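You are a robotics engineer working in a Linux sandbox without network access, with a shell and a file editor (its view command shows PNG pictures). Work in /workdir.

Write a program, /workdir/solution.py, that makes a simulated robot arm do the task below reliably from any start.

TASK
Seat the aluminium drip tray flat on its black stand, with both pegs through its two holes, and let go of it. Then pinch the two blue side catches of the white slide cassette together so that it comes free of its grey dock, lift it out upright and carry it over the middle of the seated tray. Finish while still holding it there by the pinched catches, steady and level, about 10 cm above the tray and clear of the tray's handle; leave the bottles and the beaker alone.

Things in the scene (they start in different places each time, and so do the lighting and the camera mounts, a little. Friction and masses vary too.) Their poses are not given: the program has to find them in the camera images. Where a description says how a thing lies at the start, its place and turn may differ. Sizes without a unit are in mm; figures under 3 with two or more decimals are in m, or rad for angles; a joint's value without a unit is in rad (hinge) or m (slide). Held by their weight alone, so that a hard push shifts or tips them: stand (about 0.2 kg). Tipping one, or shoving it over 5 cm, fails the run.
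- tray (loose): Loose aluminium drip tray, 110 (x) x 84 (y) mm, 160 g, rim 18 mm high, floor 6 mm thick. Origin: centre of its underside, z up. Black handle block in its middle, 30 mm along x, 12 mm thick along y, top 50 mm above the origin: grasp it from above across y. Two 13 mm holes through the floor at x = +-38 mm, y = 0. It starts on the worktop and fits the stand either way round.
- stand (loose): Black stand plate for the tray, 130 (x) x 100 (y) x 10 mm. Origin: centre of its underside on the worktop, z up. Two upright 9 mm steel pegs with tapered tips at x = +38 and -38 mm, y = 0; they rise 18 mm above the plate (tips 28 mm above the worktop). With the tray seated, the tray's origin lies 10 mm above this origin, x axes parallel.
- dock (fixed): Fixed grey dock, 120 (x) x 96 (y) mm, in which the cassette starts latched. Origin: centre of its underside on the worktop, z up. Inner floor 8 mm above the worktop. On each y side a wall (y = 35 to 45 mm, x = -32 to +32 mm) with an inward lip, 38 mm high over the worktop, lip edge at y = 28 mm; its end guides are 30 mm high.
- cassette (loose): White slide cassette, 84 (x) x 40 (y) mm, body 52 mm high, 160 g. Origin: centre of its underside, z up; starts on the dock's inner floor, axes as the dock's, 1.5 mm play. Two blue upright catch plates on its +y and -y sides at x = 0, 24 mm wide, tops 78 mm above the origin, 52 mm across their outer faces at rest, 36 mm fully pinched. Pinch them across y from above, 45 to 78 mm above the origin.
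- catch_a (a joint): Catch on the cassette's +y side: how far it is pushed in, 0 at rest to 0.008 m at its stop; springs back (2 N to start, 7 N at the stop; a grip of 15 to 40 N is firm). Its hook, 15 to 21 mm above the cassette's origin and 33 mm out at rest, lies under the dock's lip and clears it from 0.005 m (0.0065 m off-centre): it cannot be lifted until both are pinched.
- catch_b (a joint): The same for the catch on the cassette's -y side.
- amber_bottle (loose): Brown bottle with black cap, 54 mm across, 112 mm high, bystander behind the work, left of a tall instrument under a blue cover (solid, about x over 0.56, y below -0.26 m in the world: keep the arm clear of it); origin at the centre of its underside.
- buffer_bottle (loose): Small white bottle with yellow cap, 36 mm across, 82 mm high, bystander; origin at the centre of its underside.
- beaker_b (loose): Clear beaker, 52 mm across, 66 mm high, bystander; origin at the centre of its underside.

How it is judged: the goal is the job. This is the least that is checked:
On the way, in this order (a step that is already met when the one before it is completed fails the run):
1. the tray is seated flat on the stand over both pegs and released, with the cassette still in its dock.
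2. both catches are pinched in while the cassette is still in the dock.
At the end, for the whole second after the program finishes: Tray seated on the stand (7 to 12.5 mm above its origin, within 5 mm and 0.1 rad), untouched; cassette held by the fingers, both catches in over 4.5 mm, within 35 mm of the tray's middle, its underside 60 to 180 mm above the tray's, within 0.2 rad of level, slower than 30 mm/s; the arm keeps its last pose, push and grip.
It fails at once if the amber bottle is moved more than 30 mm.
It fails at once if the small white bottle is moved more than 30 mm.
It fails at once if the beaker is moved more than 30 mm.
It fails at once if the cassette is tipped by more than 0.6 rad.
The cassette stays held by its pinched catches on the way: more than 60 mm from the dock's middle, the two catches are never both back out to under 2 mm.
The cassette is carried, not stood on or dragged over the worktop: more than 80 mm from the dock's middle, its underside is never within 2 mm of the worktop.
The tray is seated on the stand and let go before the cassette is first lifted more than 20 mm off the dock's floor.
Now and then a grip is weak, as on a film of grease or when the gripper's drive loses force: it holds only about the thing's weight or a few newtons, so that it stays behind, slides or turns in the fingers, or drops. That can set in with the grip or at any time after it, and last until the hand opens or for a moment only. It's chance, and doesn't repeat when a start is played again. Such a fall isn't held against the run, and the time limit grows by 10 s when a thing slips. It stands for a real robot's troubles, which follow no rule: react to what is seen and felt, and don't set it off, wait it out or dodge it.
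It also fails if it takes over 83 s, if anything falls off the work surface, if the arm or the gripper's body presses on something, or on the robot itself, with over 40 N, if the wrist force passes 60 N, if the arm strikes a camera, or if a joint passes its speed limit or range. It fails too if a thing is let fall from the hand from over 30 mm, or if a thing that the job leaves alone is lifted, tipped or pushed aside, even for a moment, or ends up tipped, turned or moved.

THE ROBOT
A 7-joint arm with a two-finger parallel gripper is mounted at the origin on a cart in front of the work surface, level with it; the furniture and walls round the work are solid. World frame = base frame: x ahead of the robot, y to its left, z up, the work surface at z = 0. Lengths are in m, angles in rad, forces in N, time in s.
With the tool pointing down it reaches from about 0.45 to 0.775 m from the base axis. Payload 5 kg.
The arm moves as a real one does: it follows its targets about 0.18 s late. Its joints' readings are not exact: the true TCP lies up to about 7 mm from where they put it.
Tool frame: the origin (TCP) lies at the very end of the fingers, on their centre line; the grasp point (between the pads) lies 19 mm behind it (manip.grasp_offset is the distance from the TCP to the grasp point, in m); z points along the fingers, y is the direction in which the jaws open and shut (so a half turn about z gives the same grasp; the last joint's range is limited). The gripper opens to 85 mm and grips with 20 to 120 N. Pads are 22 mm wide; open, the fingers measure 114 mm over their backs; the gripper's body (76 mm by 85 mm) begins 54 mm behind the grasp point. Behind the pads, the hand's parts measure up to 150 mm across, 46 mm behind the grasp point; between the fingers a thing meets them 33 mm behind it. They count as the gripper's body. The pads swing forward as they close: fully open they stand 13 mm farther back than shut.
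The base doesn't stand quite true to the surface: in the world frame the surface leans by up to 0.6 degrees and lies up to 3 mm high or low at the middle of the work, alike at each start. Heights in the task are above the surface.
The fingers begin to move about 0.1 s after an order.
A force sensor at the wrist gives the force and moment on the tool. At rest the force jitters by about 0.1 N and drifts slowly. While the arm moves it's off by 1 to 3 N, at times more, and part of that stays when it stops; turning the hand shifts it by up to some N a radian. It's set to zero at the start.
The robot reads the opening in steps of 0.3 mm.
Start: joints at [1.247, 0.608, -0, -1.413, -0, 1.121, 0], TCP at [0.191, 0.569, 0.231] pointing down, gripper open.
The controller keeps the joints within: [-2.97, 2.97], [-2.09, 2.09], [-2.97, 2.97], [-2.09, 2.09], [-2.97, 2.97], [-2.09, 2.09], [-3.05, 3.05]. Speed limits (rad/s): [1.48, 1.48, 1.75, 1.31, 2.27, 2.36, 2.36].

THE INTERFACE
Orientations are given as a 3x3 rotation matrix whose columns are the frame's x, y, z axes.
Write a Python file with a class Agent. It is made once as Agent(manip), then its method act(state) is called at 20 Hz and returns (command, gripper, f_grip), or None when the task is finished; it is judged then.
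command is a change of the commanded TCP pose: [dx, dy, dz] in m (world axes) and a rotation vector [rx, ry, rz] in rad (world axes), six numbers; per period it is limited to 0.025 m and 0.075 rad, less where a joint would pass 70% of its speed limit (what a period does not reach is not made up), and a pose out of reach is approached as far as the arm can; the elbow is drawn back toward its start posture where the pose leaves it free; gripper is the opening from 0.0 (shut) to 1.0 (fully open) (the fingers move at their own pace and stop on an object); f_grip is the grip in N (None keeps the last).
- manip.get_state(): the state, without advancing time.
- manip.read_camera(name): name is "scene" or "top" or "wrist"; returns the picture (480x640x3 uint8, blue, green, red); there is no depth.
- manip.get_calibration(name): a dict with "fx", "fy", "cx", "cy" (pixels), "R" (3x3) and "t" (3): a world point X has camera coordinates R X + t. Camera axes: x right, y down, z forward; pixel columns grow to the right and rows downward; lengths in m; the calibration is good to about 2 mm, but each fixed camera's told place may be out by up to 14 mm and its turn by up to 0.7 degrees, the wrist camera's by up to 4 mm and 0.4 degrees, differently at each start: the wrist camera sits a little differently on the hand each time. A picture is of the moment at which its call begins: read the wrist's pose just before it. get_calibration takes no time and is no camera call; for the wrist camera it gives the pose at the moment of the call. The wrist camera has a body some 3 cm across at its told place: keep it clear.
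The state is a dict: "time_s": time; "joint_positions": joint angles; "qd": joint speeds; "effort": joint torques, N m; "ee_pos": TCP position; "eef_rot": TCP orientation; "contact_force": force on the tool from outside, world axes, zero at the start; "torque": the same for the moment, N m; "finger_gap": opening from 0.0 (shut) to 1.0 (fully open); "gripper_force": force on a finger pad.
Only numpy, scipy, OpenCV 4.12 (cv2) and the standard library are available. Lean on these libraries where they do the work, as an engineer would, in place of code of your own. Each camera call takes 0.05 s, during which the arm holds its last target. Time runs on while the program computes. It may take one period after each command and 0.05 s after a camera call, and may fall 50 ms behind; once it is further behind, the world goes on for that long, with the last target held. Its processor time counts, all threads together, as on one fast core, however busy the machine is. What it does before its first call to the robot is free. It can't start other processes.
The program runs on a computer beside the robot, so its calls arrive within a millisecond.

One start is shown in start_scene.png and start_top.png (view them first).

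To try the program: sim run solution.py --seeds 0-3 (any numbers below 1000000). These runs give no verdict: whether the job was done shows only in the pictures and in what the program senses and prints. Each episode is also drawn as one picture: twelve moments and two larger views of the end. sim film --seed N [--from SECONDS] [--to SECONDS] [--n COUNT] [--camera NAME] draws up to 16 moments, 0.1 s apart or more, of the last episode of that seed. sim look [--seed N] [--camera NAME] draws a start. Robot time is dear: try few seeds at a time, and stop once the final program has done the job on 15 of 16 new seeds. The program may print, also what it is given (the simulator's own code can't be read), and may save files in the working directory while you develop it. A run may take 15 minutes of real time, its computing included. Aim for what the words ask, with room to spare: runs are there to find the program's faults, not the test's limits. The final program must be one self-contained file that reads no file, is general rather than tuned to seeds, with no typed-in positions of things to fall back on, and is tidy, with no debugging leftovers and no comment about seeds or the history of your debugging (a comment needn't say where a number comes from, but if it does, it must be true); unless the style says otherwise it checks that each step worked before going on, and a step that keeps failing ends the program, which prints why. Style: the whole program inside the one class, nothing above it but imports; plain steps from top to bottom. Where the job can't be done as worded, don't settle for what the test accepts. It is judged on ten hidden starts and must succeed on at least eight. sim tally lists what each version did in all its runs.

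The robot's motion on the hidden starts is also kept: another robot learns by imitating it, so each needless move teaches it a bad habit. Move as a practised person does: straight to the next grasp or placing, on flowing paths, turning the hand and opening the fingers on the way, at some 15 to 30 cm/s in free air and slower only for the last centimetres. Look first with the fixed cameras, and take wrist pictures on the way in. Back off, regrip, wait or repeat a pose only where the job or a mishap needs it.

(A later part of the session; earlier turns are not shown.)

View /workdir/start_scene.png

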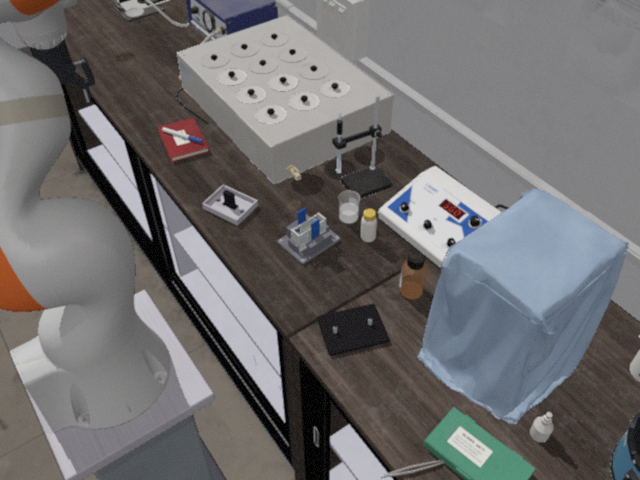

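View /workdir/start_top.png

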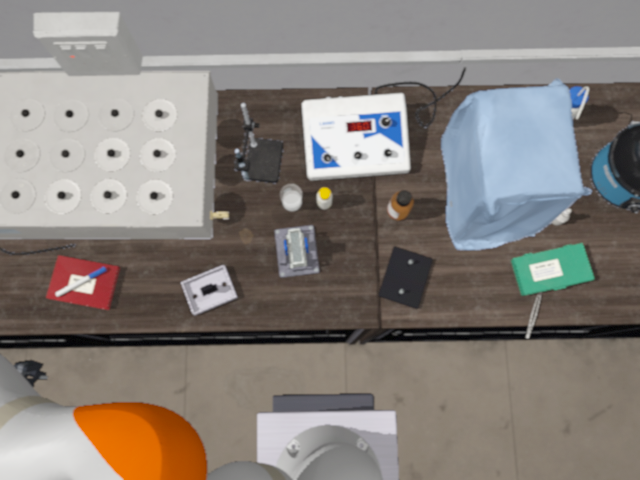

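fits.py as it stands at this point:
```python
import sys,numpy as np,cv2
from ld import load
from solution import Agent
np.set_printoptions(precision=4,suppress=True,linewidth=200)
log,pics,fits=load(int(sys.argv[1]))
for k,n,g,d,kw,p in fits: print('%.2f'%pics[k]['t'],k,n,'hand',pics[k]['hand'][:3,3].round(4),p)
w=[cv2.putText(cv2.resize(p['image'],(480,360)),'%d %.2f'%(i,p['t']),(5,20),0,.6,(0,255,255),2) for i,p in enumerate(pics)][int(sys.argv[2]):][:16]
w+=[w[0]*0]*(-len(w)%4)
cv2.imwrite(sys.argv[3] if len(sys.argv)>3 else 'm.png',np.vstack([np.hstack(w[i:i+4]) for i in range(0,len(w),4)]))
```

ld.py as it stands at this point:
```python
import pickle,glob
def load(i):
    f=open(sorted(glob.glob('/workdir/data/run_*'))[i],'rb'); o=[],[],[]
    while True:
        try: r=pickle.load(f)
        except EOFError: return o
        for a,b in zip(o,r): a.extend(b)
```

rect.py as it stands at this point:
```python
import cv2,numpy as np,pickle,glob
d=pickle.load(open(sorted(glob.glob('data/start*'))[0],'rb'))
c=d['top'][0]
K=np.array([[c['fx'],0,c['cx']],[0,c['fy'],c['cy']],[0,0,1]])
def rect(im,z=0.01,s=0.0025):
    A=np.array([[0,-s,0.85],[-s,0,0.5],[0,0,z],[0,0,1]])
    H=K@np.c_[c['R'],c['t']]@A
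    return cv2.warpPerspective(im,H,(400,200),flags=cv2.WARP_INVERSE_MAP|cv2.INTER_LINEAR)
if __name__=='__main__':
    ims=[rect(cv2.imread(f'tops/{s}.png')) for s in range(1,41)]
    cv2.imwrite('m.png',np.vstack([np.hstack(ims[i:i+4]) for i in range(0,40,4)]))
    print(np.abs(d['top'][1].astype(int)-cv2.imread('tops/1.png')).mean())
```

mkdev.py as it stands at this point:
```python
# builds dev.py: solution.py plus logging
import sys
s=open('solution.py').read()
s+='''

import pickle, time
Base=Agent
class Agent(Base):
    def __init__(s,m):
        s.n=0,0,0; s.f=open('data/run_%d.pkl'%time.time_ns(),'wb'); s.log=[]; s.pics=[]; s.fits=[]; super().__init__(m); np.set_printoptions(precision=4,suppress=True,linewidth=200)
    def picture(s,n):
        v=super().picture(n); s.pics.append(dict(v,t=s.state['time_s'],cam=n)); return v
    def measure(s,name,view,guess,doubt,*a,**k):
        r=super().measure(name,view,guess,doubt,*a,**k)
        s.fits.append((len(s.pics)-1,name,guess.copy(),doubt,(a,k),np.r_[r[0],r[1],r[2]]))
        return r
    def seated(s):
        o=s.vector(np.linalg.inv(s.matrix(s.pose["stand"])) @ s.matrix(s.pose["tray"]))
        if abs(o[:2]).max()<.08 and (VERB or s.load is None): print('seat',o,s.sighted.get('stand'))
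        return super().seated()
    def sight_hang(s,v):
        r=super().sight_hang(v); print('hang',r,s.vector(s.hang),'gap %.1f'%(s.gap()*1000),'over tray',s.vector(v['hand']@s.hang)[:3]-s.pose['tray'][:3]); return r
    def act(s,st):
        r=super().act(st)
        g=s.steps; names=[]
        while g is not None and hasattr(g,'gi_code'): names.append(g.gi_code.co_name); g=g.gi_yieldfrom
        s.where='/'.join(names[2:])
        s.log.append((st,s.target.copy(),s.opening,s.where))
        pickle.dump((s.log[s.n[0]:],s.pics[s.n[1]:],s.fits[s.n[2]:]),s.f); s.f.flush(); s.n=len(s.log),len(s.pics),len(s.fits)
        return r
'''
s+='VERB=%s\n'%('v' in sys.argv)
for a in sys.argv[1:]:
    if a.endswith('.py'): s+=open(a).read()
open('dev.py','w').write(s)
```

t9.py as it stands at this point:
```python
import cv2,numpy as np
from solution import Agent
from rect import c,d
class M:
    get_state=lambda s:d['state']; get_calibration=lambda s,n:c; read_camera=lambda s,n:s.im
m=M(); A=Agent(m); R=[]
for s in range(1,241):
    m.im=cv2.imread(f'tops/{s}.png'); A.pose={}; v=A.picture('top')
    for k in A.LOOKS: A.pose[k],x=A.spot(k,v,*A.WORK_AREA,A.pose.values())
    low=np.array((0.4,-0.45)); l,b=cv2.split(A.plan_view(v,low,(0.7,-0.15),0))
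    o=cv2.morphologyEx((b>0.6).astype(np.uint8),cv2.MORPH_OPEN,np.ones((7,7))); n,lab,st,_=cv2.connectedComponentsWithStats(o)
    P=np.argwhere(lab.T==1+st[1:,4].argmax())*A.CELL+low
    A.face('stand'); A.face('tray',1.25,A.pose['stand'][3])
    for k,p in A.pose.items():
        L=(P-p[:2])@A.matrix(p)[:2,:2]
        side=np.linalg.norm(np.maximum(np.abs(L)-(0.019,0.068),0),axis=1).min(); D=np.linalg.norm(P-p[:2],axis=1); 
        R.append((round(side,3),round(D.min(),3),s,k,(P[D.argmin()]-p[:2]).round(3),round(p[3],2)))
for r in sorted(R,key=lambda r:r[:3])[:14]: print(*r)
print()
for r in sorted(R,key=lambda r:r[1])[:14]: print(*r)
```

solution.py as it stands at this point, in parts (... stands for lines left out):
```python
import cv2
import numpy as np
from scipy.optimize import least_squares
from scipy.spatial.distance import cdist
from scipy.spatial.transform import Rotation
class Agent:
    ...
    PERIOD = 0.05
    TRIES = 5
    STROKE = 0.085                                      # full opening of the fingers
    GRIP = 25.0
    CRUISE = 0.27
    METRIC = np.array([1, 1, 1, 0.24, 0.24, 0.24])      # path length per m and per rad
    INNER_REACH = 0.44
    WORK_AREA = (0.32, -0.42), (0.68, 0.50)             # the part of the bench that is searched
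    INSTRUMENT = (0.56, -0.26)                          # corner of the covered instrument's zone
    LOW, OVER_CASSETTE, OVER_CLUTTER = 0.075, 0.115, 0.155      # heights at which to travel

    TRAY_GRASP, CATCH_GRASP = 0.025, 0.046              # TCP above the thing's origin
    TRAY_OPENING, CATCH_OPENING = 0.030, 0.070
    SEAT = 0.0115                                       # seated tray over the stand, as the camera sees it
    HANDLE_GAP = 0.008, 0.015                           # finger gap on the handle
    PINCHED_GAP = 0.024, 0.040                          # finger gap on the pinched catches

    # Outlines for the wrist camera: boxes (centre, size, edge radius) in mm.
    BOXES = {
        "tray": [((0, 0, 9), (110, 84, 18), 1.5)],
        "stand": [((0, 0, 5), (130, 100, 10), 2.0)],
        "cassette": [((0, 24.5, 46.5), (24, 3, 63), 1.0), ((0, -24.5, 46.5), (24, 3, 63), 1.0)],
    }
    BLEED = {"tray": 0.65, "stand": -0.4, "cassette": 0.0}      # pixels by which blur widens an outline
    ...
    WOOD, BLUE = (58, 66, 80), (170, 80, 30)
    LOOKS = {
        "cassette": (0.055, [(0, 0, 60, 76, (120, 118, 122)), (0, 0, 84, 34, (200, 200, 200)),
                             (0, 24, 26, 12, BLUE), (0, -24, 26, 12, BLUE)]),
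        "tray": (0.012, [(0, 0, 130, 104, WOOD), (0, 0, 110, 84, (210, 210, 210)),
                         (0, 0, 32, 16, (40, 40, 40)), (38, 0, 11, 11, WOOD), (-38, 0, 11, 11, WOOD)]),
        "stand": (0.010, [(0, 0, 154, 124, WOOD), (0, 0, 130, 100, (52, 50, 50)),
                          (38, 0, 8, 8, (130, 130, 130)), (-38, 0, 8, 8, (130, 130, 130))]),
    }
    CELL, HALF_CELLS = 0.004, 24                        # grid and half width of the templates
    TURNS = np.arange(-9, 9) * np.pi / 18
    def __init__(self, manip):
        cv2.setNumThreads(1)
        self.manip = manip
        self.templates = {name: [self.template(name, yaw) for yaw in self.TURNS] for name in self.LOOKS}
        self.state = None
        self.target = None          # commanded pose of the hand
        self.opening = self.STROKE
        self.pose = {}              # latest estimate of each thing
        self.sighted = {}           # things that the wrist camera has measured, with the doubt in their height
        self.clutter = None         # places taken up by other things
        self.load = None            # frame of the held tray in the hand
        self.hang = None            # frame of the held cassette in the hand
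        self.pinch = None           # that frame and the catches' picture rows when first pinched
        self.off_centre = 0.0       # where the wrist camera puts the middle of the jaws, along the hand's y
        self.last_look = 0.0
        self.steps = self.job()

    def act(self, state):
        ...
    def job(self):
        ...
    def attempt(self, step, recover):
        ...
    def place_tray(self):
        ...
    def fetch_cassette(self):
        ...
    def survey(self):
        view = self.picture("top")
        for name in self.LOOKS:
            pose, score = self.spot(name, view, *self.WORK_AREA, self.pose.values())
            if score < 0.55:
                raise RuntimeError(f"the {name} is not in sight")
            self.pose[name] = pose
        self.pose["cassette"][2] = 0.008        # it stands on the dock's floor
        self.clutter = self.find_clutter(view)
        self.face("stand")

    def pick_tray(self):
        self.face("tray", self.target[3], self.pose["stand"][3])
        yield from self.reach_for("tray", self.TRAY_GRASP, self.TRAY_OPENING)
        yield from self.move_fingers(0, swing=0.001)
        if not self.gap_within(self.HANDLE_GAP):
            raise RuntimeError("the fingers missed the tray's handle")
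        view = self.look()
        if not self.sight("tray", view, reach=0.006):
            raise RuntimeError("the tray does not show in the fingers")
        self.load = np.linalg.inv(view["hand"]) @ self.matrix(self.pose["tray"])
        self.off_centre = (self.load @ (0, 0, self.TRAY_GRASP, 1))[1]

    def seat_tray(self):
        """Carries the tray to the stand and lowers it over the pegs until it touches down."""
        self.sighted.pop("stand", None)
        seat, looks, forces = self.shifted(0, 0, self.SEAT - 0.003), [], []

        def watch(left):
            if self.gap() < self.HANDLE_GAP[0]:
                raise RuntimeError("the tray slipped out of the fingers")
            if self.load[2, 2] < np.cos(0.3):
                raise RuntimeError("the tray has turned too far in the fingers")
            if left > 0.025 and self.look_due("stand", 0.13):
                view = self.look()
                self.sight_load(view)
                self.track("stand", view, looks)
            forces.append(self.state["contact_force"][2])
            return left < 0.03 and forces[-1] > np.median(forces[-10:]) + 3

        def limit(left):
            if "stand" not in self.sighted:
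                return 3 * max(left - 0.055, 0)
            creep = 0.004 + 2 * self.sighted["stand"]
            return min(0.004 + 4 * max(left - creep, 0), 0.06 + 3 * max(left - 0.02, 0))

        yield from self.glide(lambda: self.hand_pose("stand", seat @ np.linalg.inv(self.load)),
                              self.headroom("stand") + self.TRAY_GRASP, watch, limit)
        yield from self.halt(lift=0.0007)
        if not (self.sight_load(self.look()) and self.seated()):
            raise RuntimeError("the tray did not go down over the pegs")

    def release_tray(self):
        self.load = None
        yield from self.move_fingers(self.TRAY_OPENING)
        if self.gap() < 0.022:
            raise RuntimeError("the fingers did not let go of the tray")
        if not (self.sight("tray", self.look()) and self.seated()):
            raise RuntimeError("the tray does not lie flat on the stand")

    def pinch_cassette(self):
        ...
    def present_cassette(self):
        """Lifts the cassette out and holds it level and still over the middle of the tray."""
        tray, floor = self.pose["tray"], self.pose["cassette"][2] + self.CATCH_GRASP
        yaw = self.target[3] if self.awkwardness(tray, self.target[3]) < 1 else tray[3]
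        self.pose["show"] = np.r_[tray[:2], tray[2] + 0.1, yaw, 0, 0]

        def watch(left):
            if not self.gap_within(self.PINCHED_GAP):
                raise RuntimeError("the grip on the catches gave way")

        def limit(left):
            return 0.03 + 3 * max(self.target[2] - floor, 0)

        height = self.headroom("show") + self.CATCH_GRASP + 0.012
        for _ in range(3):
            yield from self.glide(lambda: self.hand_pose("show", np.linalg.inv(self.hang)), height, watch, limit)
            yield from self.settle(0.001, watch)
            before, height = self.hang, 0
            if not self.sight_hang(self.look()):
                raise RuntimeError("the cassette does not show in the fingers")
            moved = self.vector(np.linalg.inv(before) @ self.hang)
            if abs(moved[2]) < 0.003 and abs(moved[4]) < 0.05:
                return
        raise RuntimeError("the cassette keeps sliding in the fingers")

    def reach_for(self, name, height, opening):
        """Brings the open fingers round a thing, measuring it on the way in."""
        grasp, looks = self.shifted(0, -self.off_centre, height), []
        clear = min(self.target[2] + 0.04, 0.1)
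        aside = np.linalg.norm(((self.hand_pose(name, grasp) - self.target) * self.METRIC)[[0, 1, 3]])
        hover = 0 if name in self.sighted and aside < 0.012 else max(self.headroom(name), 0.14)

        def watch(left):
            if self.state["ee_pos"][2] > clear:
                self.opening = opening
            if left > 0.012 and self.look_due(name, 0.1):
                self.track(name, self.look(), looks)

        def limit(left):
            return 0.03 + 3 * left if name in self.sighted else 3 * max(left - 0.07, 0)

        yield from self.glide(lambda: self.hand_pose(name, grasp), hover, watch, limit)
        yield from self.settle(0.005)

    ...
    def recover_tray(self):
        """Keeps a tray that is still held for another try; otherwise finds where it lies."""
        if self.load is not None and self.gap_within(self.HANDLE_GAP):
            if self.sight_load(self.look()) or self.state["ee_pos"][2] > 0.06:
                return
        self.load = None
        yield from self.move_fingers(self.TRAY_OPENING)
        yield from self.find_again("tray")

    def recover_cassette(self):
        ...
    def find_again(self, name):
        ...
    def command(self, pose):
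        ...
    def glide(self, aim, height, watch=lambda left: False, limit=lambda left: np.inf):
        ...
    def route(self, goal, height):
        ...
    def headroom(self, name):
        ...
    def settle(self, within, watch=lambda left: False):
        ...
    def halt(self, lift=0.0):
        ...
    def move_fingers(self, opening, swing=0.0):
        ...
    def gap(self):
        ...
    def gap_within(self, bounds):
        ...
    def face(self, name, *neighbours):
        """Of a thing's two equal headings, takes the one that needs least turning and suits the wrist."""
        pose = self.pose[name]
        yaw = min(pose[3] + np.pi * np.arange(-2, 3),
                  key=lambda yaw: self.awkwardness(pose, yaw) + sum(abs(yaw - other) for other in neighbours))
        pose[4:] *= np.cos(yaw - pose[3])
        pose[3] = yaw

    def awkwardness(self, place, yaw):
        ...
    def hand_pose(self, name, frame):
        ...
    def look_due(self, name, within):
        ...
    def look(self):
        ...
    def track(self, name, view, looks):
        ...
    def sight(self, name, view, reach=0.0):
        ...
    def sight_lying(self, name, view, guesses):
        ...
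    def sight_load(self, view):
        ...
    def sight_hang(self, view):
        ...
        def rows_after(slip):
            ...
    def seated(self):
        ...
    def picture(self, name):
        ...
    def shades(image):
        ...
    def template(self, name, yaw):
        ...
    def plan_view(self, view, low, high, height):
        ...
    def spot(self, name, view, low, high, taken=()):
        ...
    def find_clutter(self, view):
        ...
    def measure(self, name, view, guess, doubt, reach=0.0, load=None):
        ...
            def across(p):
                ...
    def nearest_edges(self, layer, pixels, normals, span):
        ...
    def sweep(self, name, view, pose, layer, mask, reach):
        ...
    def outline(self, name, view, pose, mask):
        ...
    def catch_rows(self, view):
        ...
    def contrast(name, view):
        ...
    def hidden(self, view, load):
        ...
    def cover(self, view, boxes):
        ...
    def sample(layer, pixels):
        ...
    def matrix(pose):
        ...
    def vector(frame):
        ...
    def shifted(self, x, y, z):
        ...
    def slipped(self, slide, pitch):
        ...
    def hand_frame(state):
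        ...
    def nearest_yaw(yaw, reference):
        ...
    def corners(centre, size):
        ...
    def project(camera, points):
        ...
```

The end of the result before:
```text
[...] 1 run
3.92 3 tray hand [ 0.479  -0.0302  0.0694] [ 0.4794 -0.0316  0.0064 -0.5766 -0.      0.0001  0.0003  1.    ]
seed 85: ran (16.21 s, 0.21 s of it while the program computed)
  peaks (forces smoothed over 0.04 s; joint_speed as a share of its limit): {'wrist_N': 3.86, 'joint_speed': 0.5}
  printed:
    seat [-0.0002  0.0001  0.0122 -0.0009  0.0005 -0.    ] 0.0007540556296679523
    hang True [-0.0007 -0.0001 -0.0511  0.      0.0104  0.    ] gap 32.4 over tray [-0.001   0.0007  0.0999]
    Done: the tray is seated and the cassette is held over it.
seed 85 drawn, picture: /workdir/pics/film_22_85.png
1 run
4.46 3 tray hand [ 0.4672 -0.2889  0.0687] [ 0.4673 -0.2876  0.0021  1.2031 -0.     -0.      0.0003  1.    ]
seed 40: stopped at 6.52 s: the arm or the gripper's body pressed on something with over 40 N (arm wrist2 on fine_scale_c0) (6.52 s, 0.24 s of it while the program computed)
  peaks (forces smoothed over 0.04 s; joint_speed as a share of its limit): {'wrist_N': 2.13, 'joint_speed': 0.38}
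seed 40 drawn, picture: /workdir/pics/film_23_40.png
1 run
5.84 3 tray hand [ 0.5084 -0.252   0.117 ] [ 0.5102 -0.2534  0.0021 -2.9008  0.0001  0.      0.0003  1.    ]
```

```bash
cd /workdir; for i in -4 -3 -2 -1; do python3 fits.py $i 0 | tail -2; python3 - <<E
from ld import load
from solution import Agent
import numpy as np
np.set_printoptions(precision=3,suppress=True)
log,pics,fits=load($i)
for l in log[-3:]: print(l[0]['time_s'],Agent.vector(Agent.hand_frame(l[0])),l[0]['contact_force'],l[0]['joint_positions'])
E
done
```

View /workdir/pics/film_23_40.png

View /workdir/pics/film_20_189.png

```text
3.70 1 tray hand [ 0.4843 -0.1801  0.1627] [ 0.5074 -0.2728  0.0079  0.644  -0.0001  0.      0.0007  0.9714]
3.9 [ 0.499 -0.222  0.156  0.72   0.    -0.   ] [0.239 1.215 1.217] [-0.23   0.611 -0.26  -1.656  0.19   0.899 -1.284]
3.95 [ 0.502 -0.233  0.153  0.707  0.    -0.   ] [ 0.369 -0.656  1.276] [-0.249  0.629 -0.259 -1.635  0.193  0.902 -1.287]
4.0 [ 0.504 -0.244  0.148  0.692 -0.    -0.001] [ 0.779 -1.738  1.39 ] [-0.268  0.648 -0.257 -1.616  0.196  0.902 -1.289]
6.42 6 tray hand [ 0.5277 -0.2105  0.1817] [ 0.528  -0.2102  0.1558  0.0589 -0.0128 -0.0002  0.0002  1.    ]
6.42 6 stand hand [ 0.5277 -0.2105  0.1817] [ 0.5394 -0.254   0.006   0.2165 -0.0002  0.0001  0.0008  1.    ]
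6.4167 [ 0.528 -0.211  0.182  0.061  0.    -0.   ] [-0.239  0.475  0.893] [-0.294  0.604 -0.122 -1.568  0.083  0.975 -0.502]
6.5167 [ 0.532 -0.229  0.177  0.125  0.    -0.001] [-0.454 -1.352 -0.778] [-0.334  0.632 -0.104 -1.533  0.073  0.98  -0.584]
6.5667 [ 0.534 -0.235  0.173  0.149  0.    -0.001] [-0.426 -0.237  0.851] [-0.348  0.645 -0.097 -1.52   0.07   0.979 -0.614]
11.36 12 cassette hand [0.4678 0.2048 0.1342] [ 0.4552  0.2489  0.0039 -0.029   0.0001  0.      0.0009  0.9524]
11.76 13 cassette hand [0.4576 0.241  0.1062] [ 0.4546  0.2484  0.0015 -0.0313  0.0003  0.      0.0005  0.9259]
14.7583 [ 0.539  0.011  0.162 -0.032  0.    -0.   ] [ 0.932 -0.819 -2.08 ] [ 0.061  0.576 -0.055 -1.675  0.039  0.892  0.022]
14.8083 [ 0.54   0.01   0.162 -0.032  0.    -0.   ] [ 0.82  -0.817 -2.061] [ 0.059  0.576 -0.054 -1.674  0.038  0.893  0.021]
14.8583 [ 0.54   0.01   0.162 -0.031  0.    -0.   ] [ 0.63  -0.608 -2.268] [ 0.058  0.576 -0.054 -1.673  0.037  0.893  0.021]
5.49 2 tray hand [ 0.4843 -0.224   0.1595] [ 0.5102 -0.2538  0.0095 -2.9072 -0.      0.      0.0006  0.9371]
5.84 3 tray hand [ 0.5084 -0.252   0.117 ] [ 0.5102 -0.2534  0.0021 -2.9008  0.0001  0.      0.0003  1.    ]
6.3917 [ 0.51  -0.253  0.038 -2.901 -0.     0.   ] [ 0.655 -0.252 -0.264] [-0.173  0.88  -0.417 -1.605  0.471  0.758  2.099]
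6.4417 [ 0.51  -0.253  0.034 -2.901 -0.     0.   ] [ 0.597 -0.058 -0.336] [-0.179  0.884 -0.407 -1.604  0.465  0.751  2.103]
6.4917 [ 0.51  -0.253  0.032 -2.901  0.     0.   ] [-0.218 -0.466 -0.949] [-0.185  0.887 -0.398 -1.604  0.459  0.745  2.107]
```

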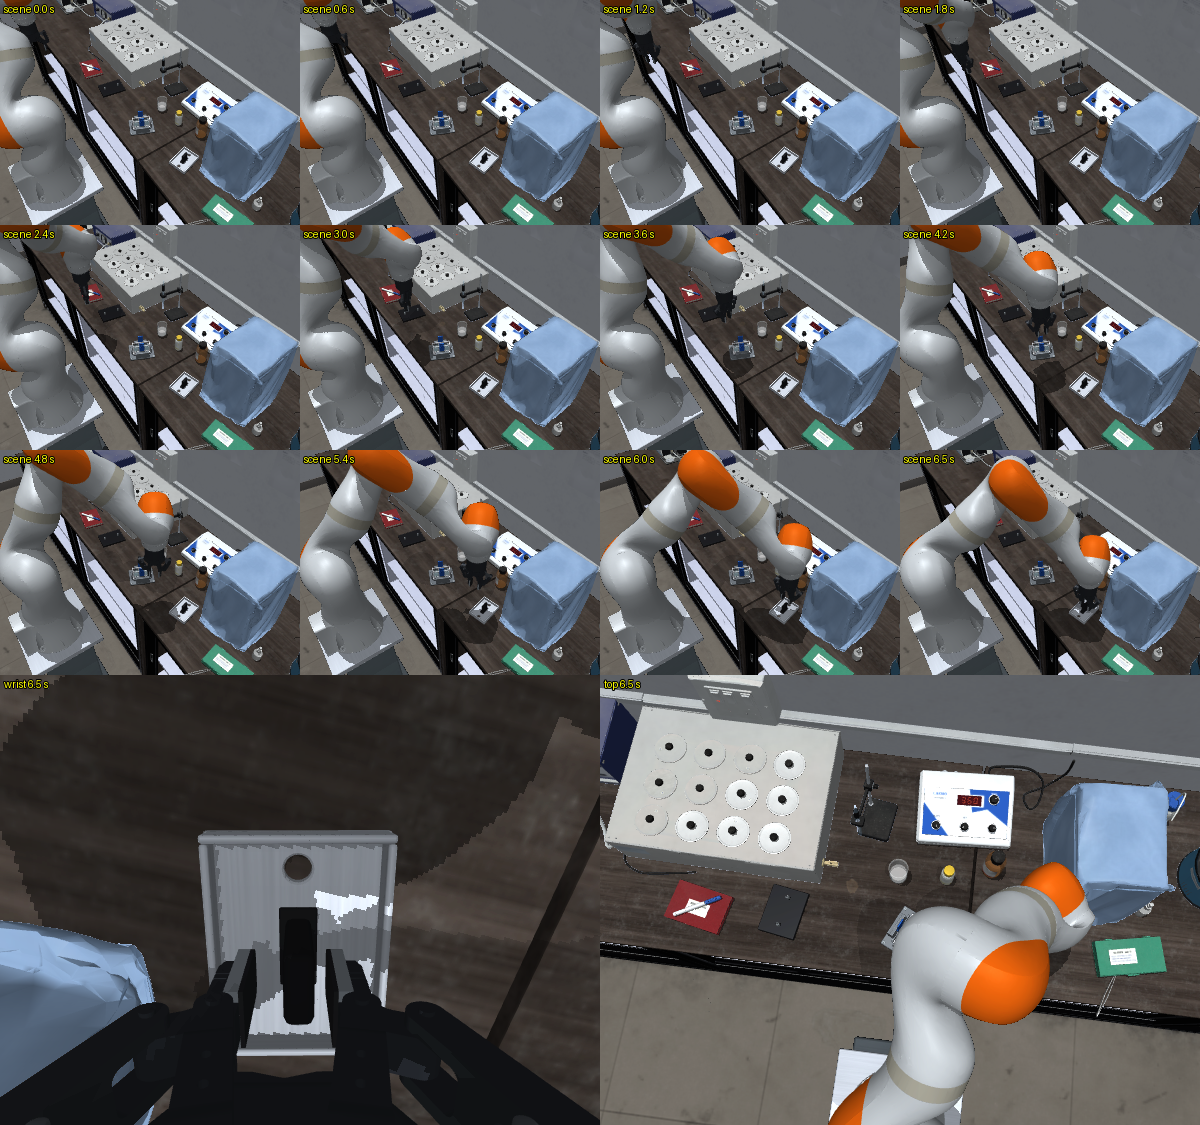

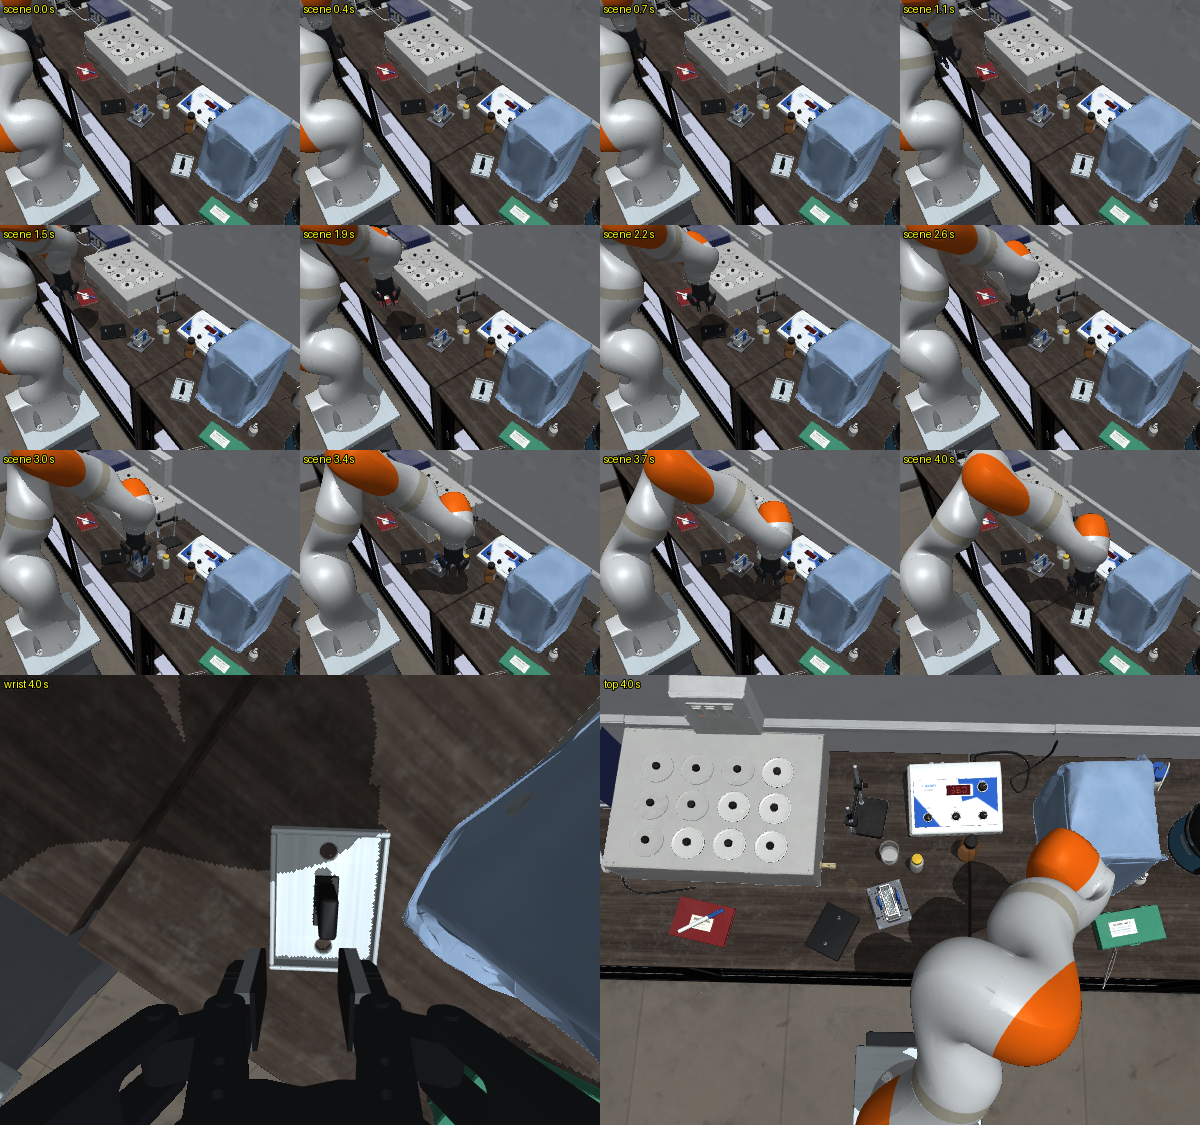

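```bash
cd /workdir; python3 - <<'E'
s=open('solution.py').read()
def rep(a,b,n=1):
    global s
    assert s.count(a)==n,(a,s.count(a))
    s=s.replace(a,b)
def method(name,new):
    global s
    i=s.index('    def %s('%name); j=min(x for x in (s.find('\n    def ',i),s.find('\n    # ---',i),s.find('\n    @static',i)) if x>0)
    s=s[:i]+new+s[j:]
rep('CATCH_OPENING = 0.030, 0.070','CATCH_OPENING = 0.030, 0.066')
rep('''    SEAT = ''','''    LEAN = 0.22                                         # roll of the hand away from a close neighbour
    SEAT = ''')
rep('''        self.load = None            # frame''','''        self.lean = {}              # roll that keeps the hand's wide links clear at the tray and the stand
        self.load = None            # frame''')
rep('''        self.face("stand")
''','''        self.face("stand")
        self.face("tray", self.target[3], self.pose["stand"][3])
        self.lean = {name: self.lean_away(name) for name in ("tray", "stand")}
''')
rep('''        self.face("tray", self.target[3], self.pose["stand"][3])
        yield from self.reach_for("tray", self.TRAY_GRASP, self.TRAY_OPENING)
''','''        self.face("tray", self.target[3], self.pose["stand"][3])
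        lean = self.lean.pop("tray", 0)
        yield from self.reach_for("tray", self.TRAY_GRASP, self.TRAY_OPENING, lean)
        if lean:
            yield from self.nudge_tray(-np.sign(lean))
''')
rep('''    def seat_tray(self):''','''    def nudge_tray(self, side):
        """Slides the tray along its y with one open finger, which makes room to bring the hand upright."""
        self.pose["tray"][:3] += self.matrix(self.pose["tray"])[:3, 1] * side * 0.024
        ahead = self.shifted(0, side * (self.TRAY_OPENING / 2 - 0.006), self.TRAY_GRASP)
        yield from self.glide(lambda: self.hand_pose("tray", ahead), 0, limit=lambda left: 0.08)
        yield from self.settle(0.002)
        self.sight("tray", self.look(), reach=0.012)
        yield from self.reach_for("tray", self.TRAY_GRASP, self.TRAY_OPENING)

    def seat_tray(self):''')
rep('''        seat, looks, forces = self.shifted(0, 0, self.SEAT - 0.003), [], []
''','''        lean, looks, forces = self.lean["stand"], [], []
        seat = self.matrix([0, 0.003 * lean, self.SEAT + 0.042 * abs(lean), 0, 0, lean])    # lower edge on the plate
        pressed = self.shifted(0, 0, -0.003) @ seat
''')
rep('"stand", seat @ np','"stand", pressed @ np')
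rep('''self.look()) and self.seated()):
            raise RuntimeError("the tray did not''','''self.look()) and self.seated(seat)):
            raise RuntimeError("the tray did not''')
rep('''        yield from self.move_fingers(self.TRAY_OPENING)
        if self.gap() < 0.022:
            raise RuntimeError("the fingers did not let go of the tray")
''','''        yield from self.move_fingers(self.TRAY_OPENING + 0.05 * abs(self.lean["stand"]))
        if self.gap() < 0.022:
            raise RuntimeError("the fingers did not let go of the tray")
        self.pose["tray"][2:] = self.pose["stand"][2:] + (self.SEAT, 0, 0, 0)
''')
method('seated','''    def seated(self, seat=None):
        """Whether the tray was last seen down over the pegs: flat, or in the given frame on the stand."""
        seat = self.matrix(self.pose["stand"]) @ (self.shifted(0, 0, self.SEAT) if seat is None else seat)
        offset = self.vector(np.linalg.inv(seat) @ self.matrix(self.pose["tray"]))
        return (np.hypot(*offset[:2]) < 0.008 and abs(offset[2]) < 0.004 + self.sighted.get("stand", 0)
                and abs(np.sin(offset[3])) < 0.1 and np.hypot(*offset[4:]) < 0.06)
''')
rep('def reach_for(self, name, height, opening):','def reach_for(self, name, height, opening, lean=0.0):')
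rep('grasp, looks = self.shifted(0, -self.off_centre, height), []','grasp, looks = self.matrix([0, -self.off_centre - 0.012 * lean, height, 0, 0, lean]), []')
rep('aside < 0.012','aside < 0.015')
rep('''        yaw = self.target[3] if self.awkwardness(tray, self.target[3]) < 1 else tray[3]
''','''        yaw = min(self.target[3] + 0.1 * np.arange(-40, 41), key=lambda yaw: (
            abs(yaw - self.target[3]) + self.awkwardness(tray, yaw, self.CAMERA + self.LINKS)))
''')
rep('self.awkwardness(pose, yaw) + sum(abs(yaw - other) for other in neighbours))','self.awkwardness(pose, yaw, self.CAMERA) + sum(abs(yaw - n) for n in neighbours))')
method('awkwardness','''    def awkwardness(self, place, yaw, parts):
        """Large where the last joint would near its limit or parts of the hand the covered instrument."""
        twist = abs(yaw - np.arctan2(place[1], place[0]))
        x, y = (place[:2] + np.array(parts) @ self.matrix([0, 0, 0, yaw, 0, 0])[:2, :2].T - self.INSTRUMENT).T
        return 0.1 * twist + 100 * (twist > 2.75) + 10 * ((x > -0.025) & (y < -0.015)).any()

    def lean_away(self, name):
        """The roll that takes the hand's wide links away from clutter close beside a thing, or 0."""
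        x, y = ((self.clutter - self.pose[name][:2]) @ self.matrix(self.pose[name])[:2, :2]).T
        close = np.hypot(np.maximum(np.abs(x) - 0.015, 0), np.maximum(np.abs(y) - 0.066, 0)) < 0.022
        return self.LEAN * np.sign(y[close].mean()) if close.any() else 0.0
''')
rep('''    LOW, OVER''','''    CAMERA = [(0.075, 0)]                               # parts that stick out, as x and y in the hand
    LINKS = [(0.014, 0.066), (-0.014, 0.066), (0.014, -0.066), (-0.014, -0.066)]
    LOW, OVER''')
open('solution.py','w').write(s)
s=open('mkdev.py').read()
rep('def seated(s):','def seated(s,*a):'); rep('super().seated()','super().seated(*a)')
rep("s.sighted.get('stand'))","'sd %.4f'%s.sighted.get('stand',0),s.lean)")
open('mkdev.py','w').write(s)
E
cat > t9.py <<'E'
import cv2,numpy as np
from solution import Agent
from rect import c,d,rect
class M:
    get_state=lambda s:d['state']; get_calibration=lambda s,n:c; read_camera=lambda s,n:s.im
m=M(); A=Agent(m); out=[]; A.target=np.array([.19,.57,.23,1.25,0,0])
for s in range(1,241):
    m.im=cv2.imread(f'tops/{s}.png'); A.pose={}; A.survey()
    if any(A.lean.values()):
        r=rect(m.im,0)
        for x,y in A.clutter: cv2.circle(r,(int((0.5-y)/.0025),int((.85-x)/.0025)),0,(0,0,255))
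        out.append(cv2.putText(r,f'{s}: '+' '.join('%s %.1f'%k for k in A.lean.items()),(5,20),0,.6,(0,255,255),2))
print(len(out)); out+=[out[0]*0]*(-len(out)%4)
cv2.imwrite('m.png',np.vstack([np.hstack(out[i:i+4]) for i in range(0,len(out),4)]))
E
python3 t9.py
```

View /workdir/m.png

```text
28
```

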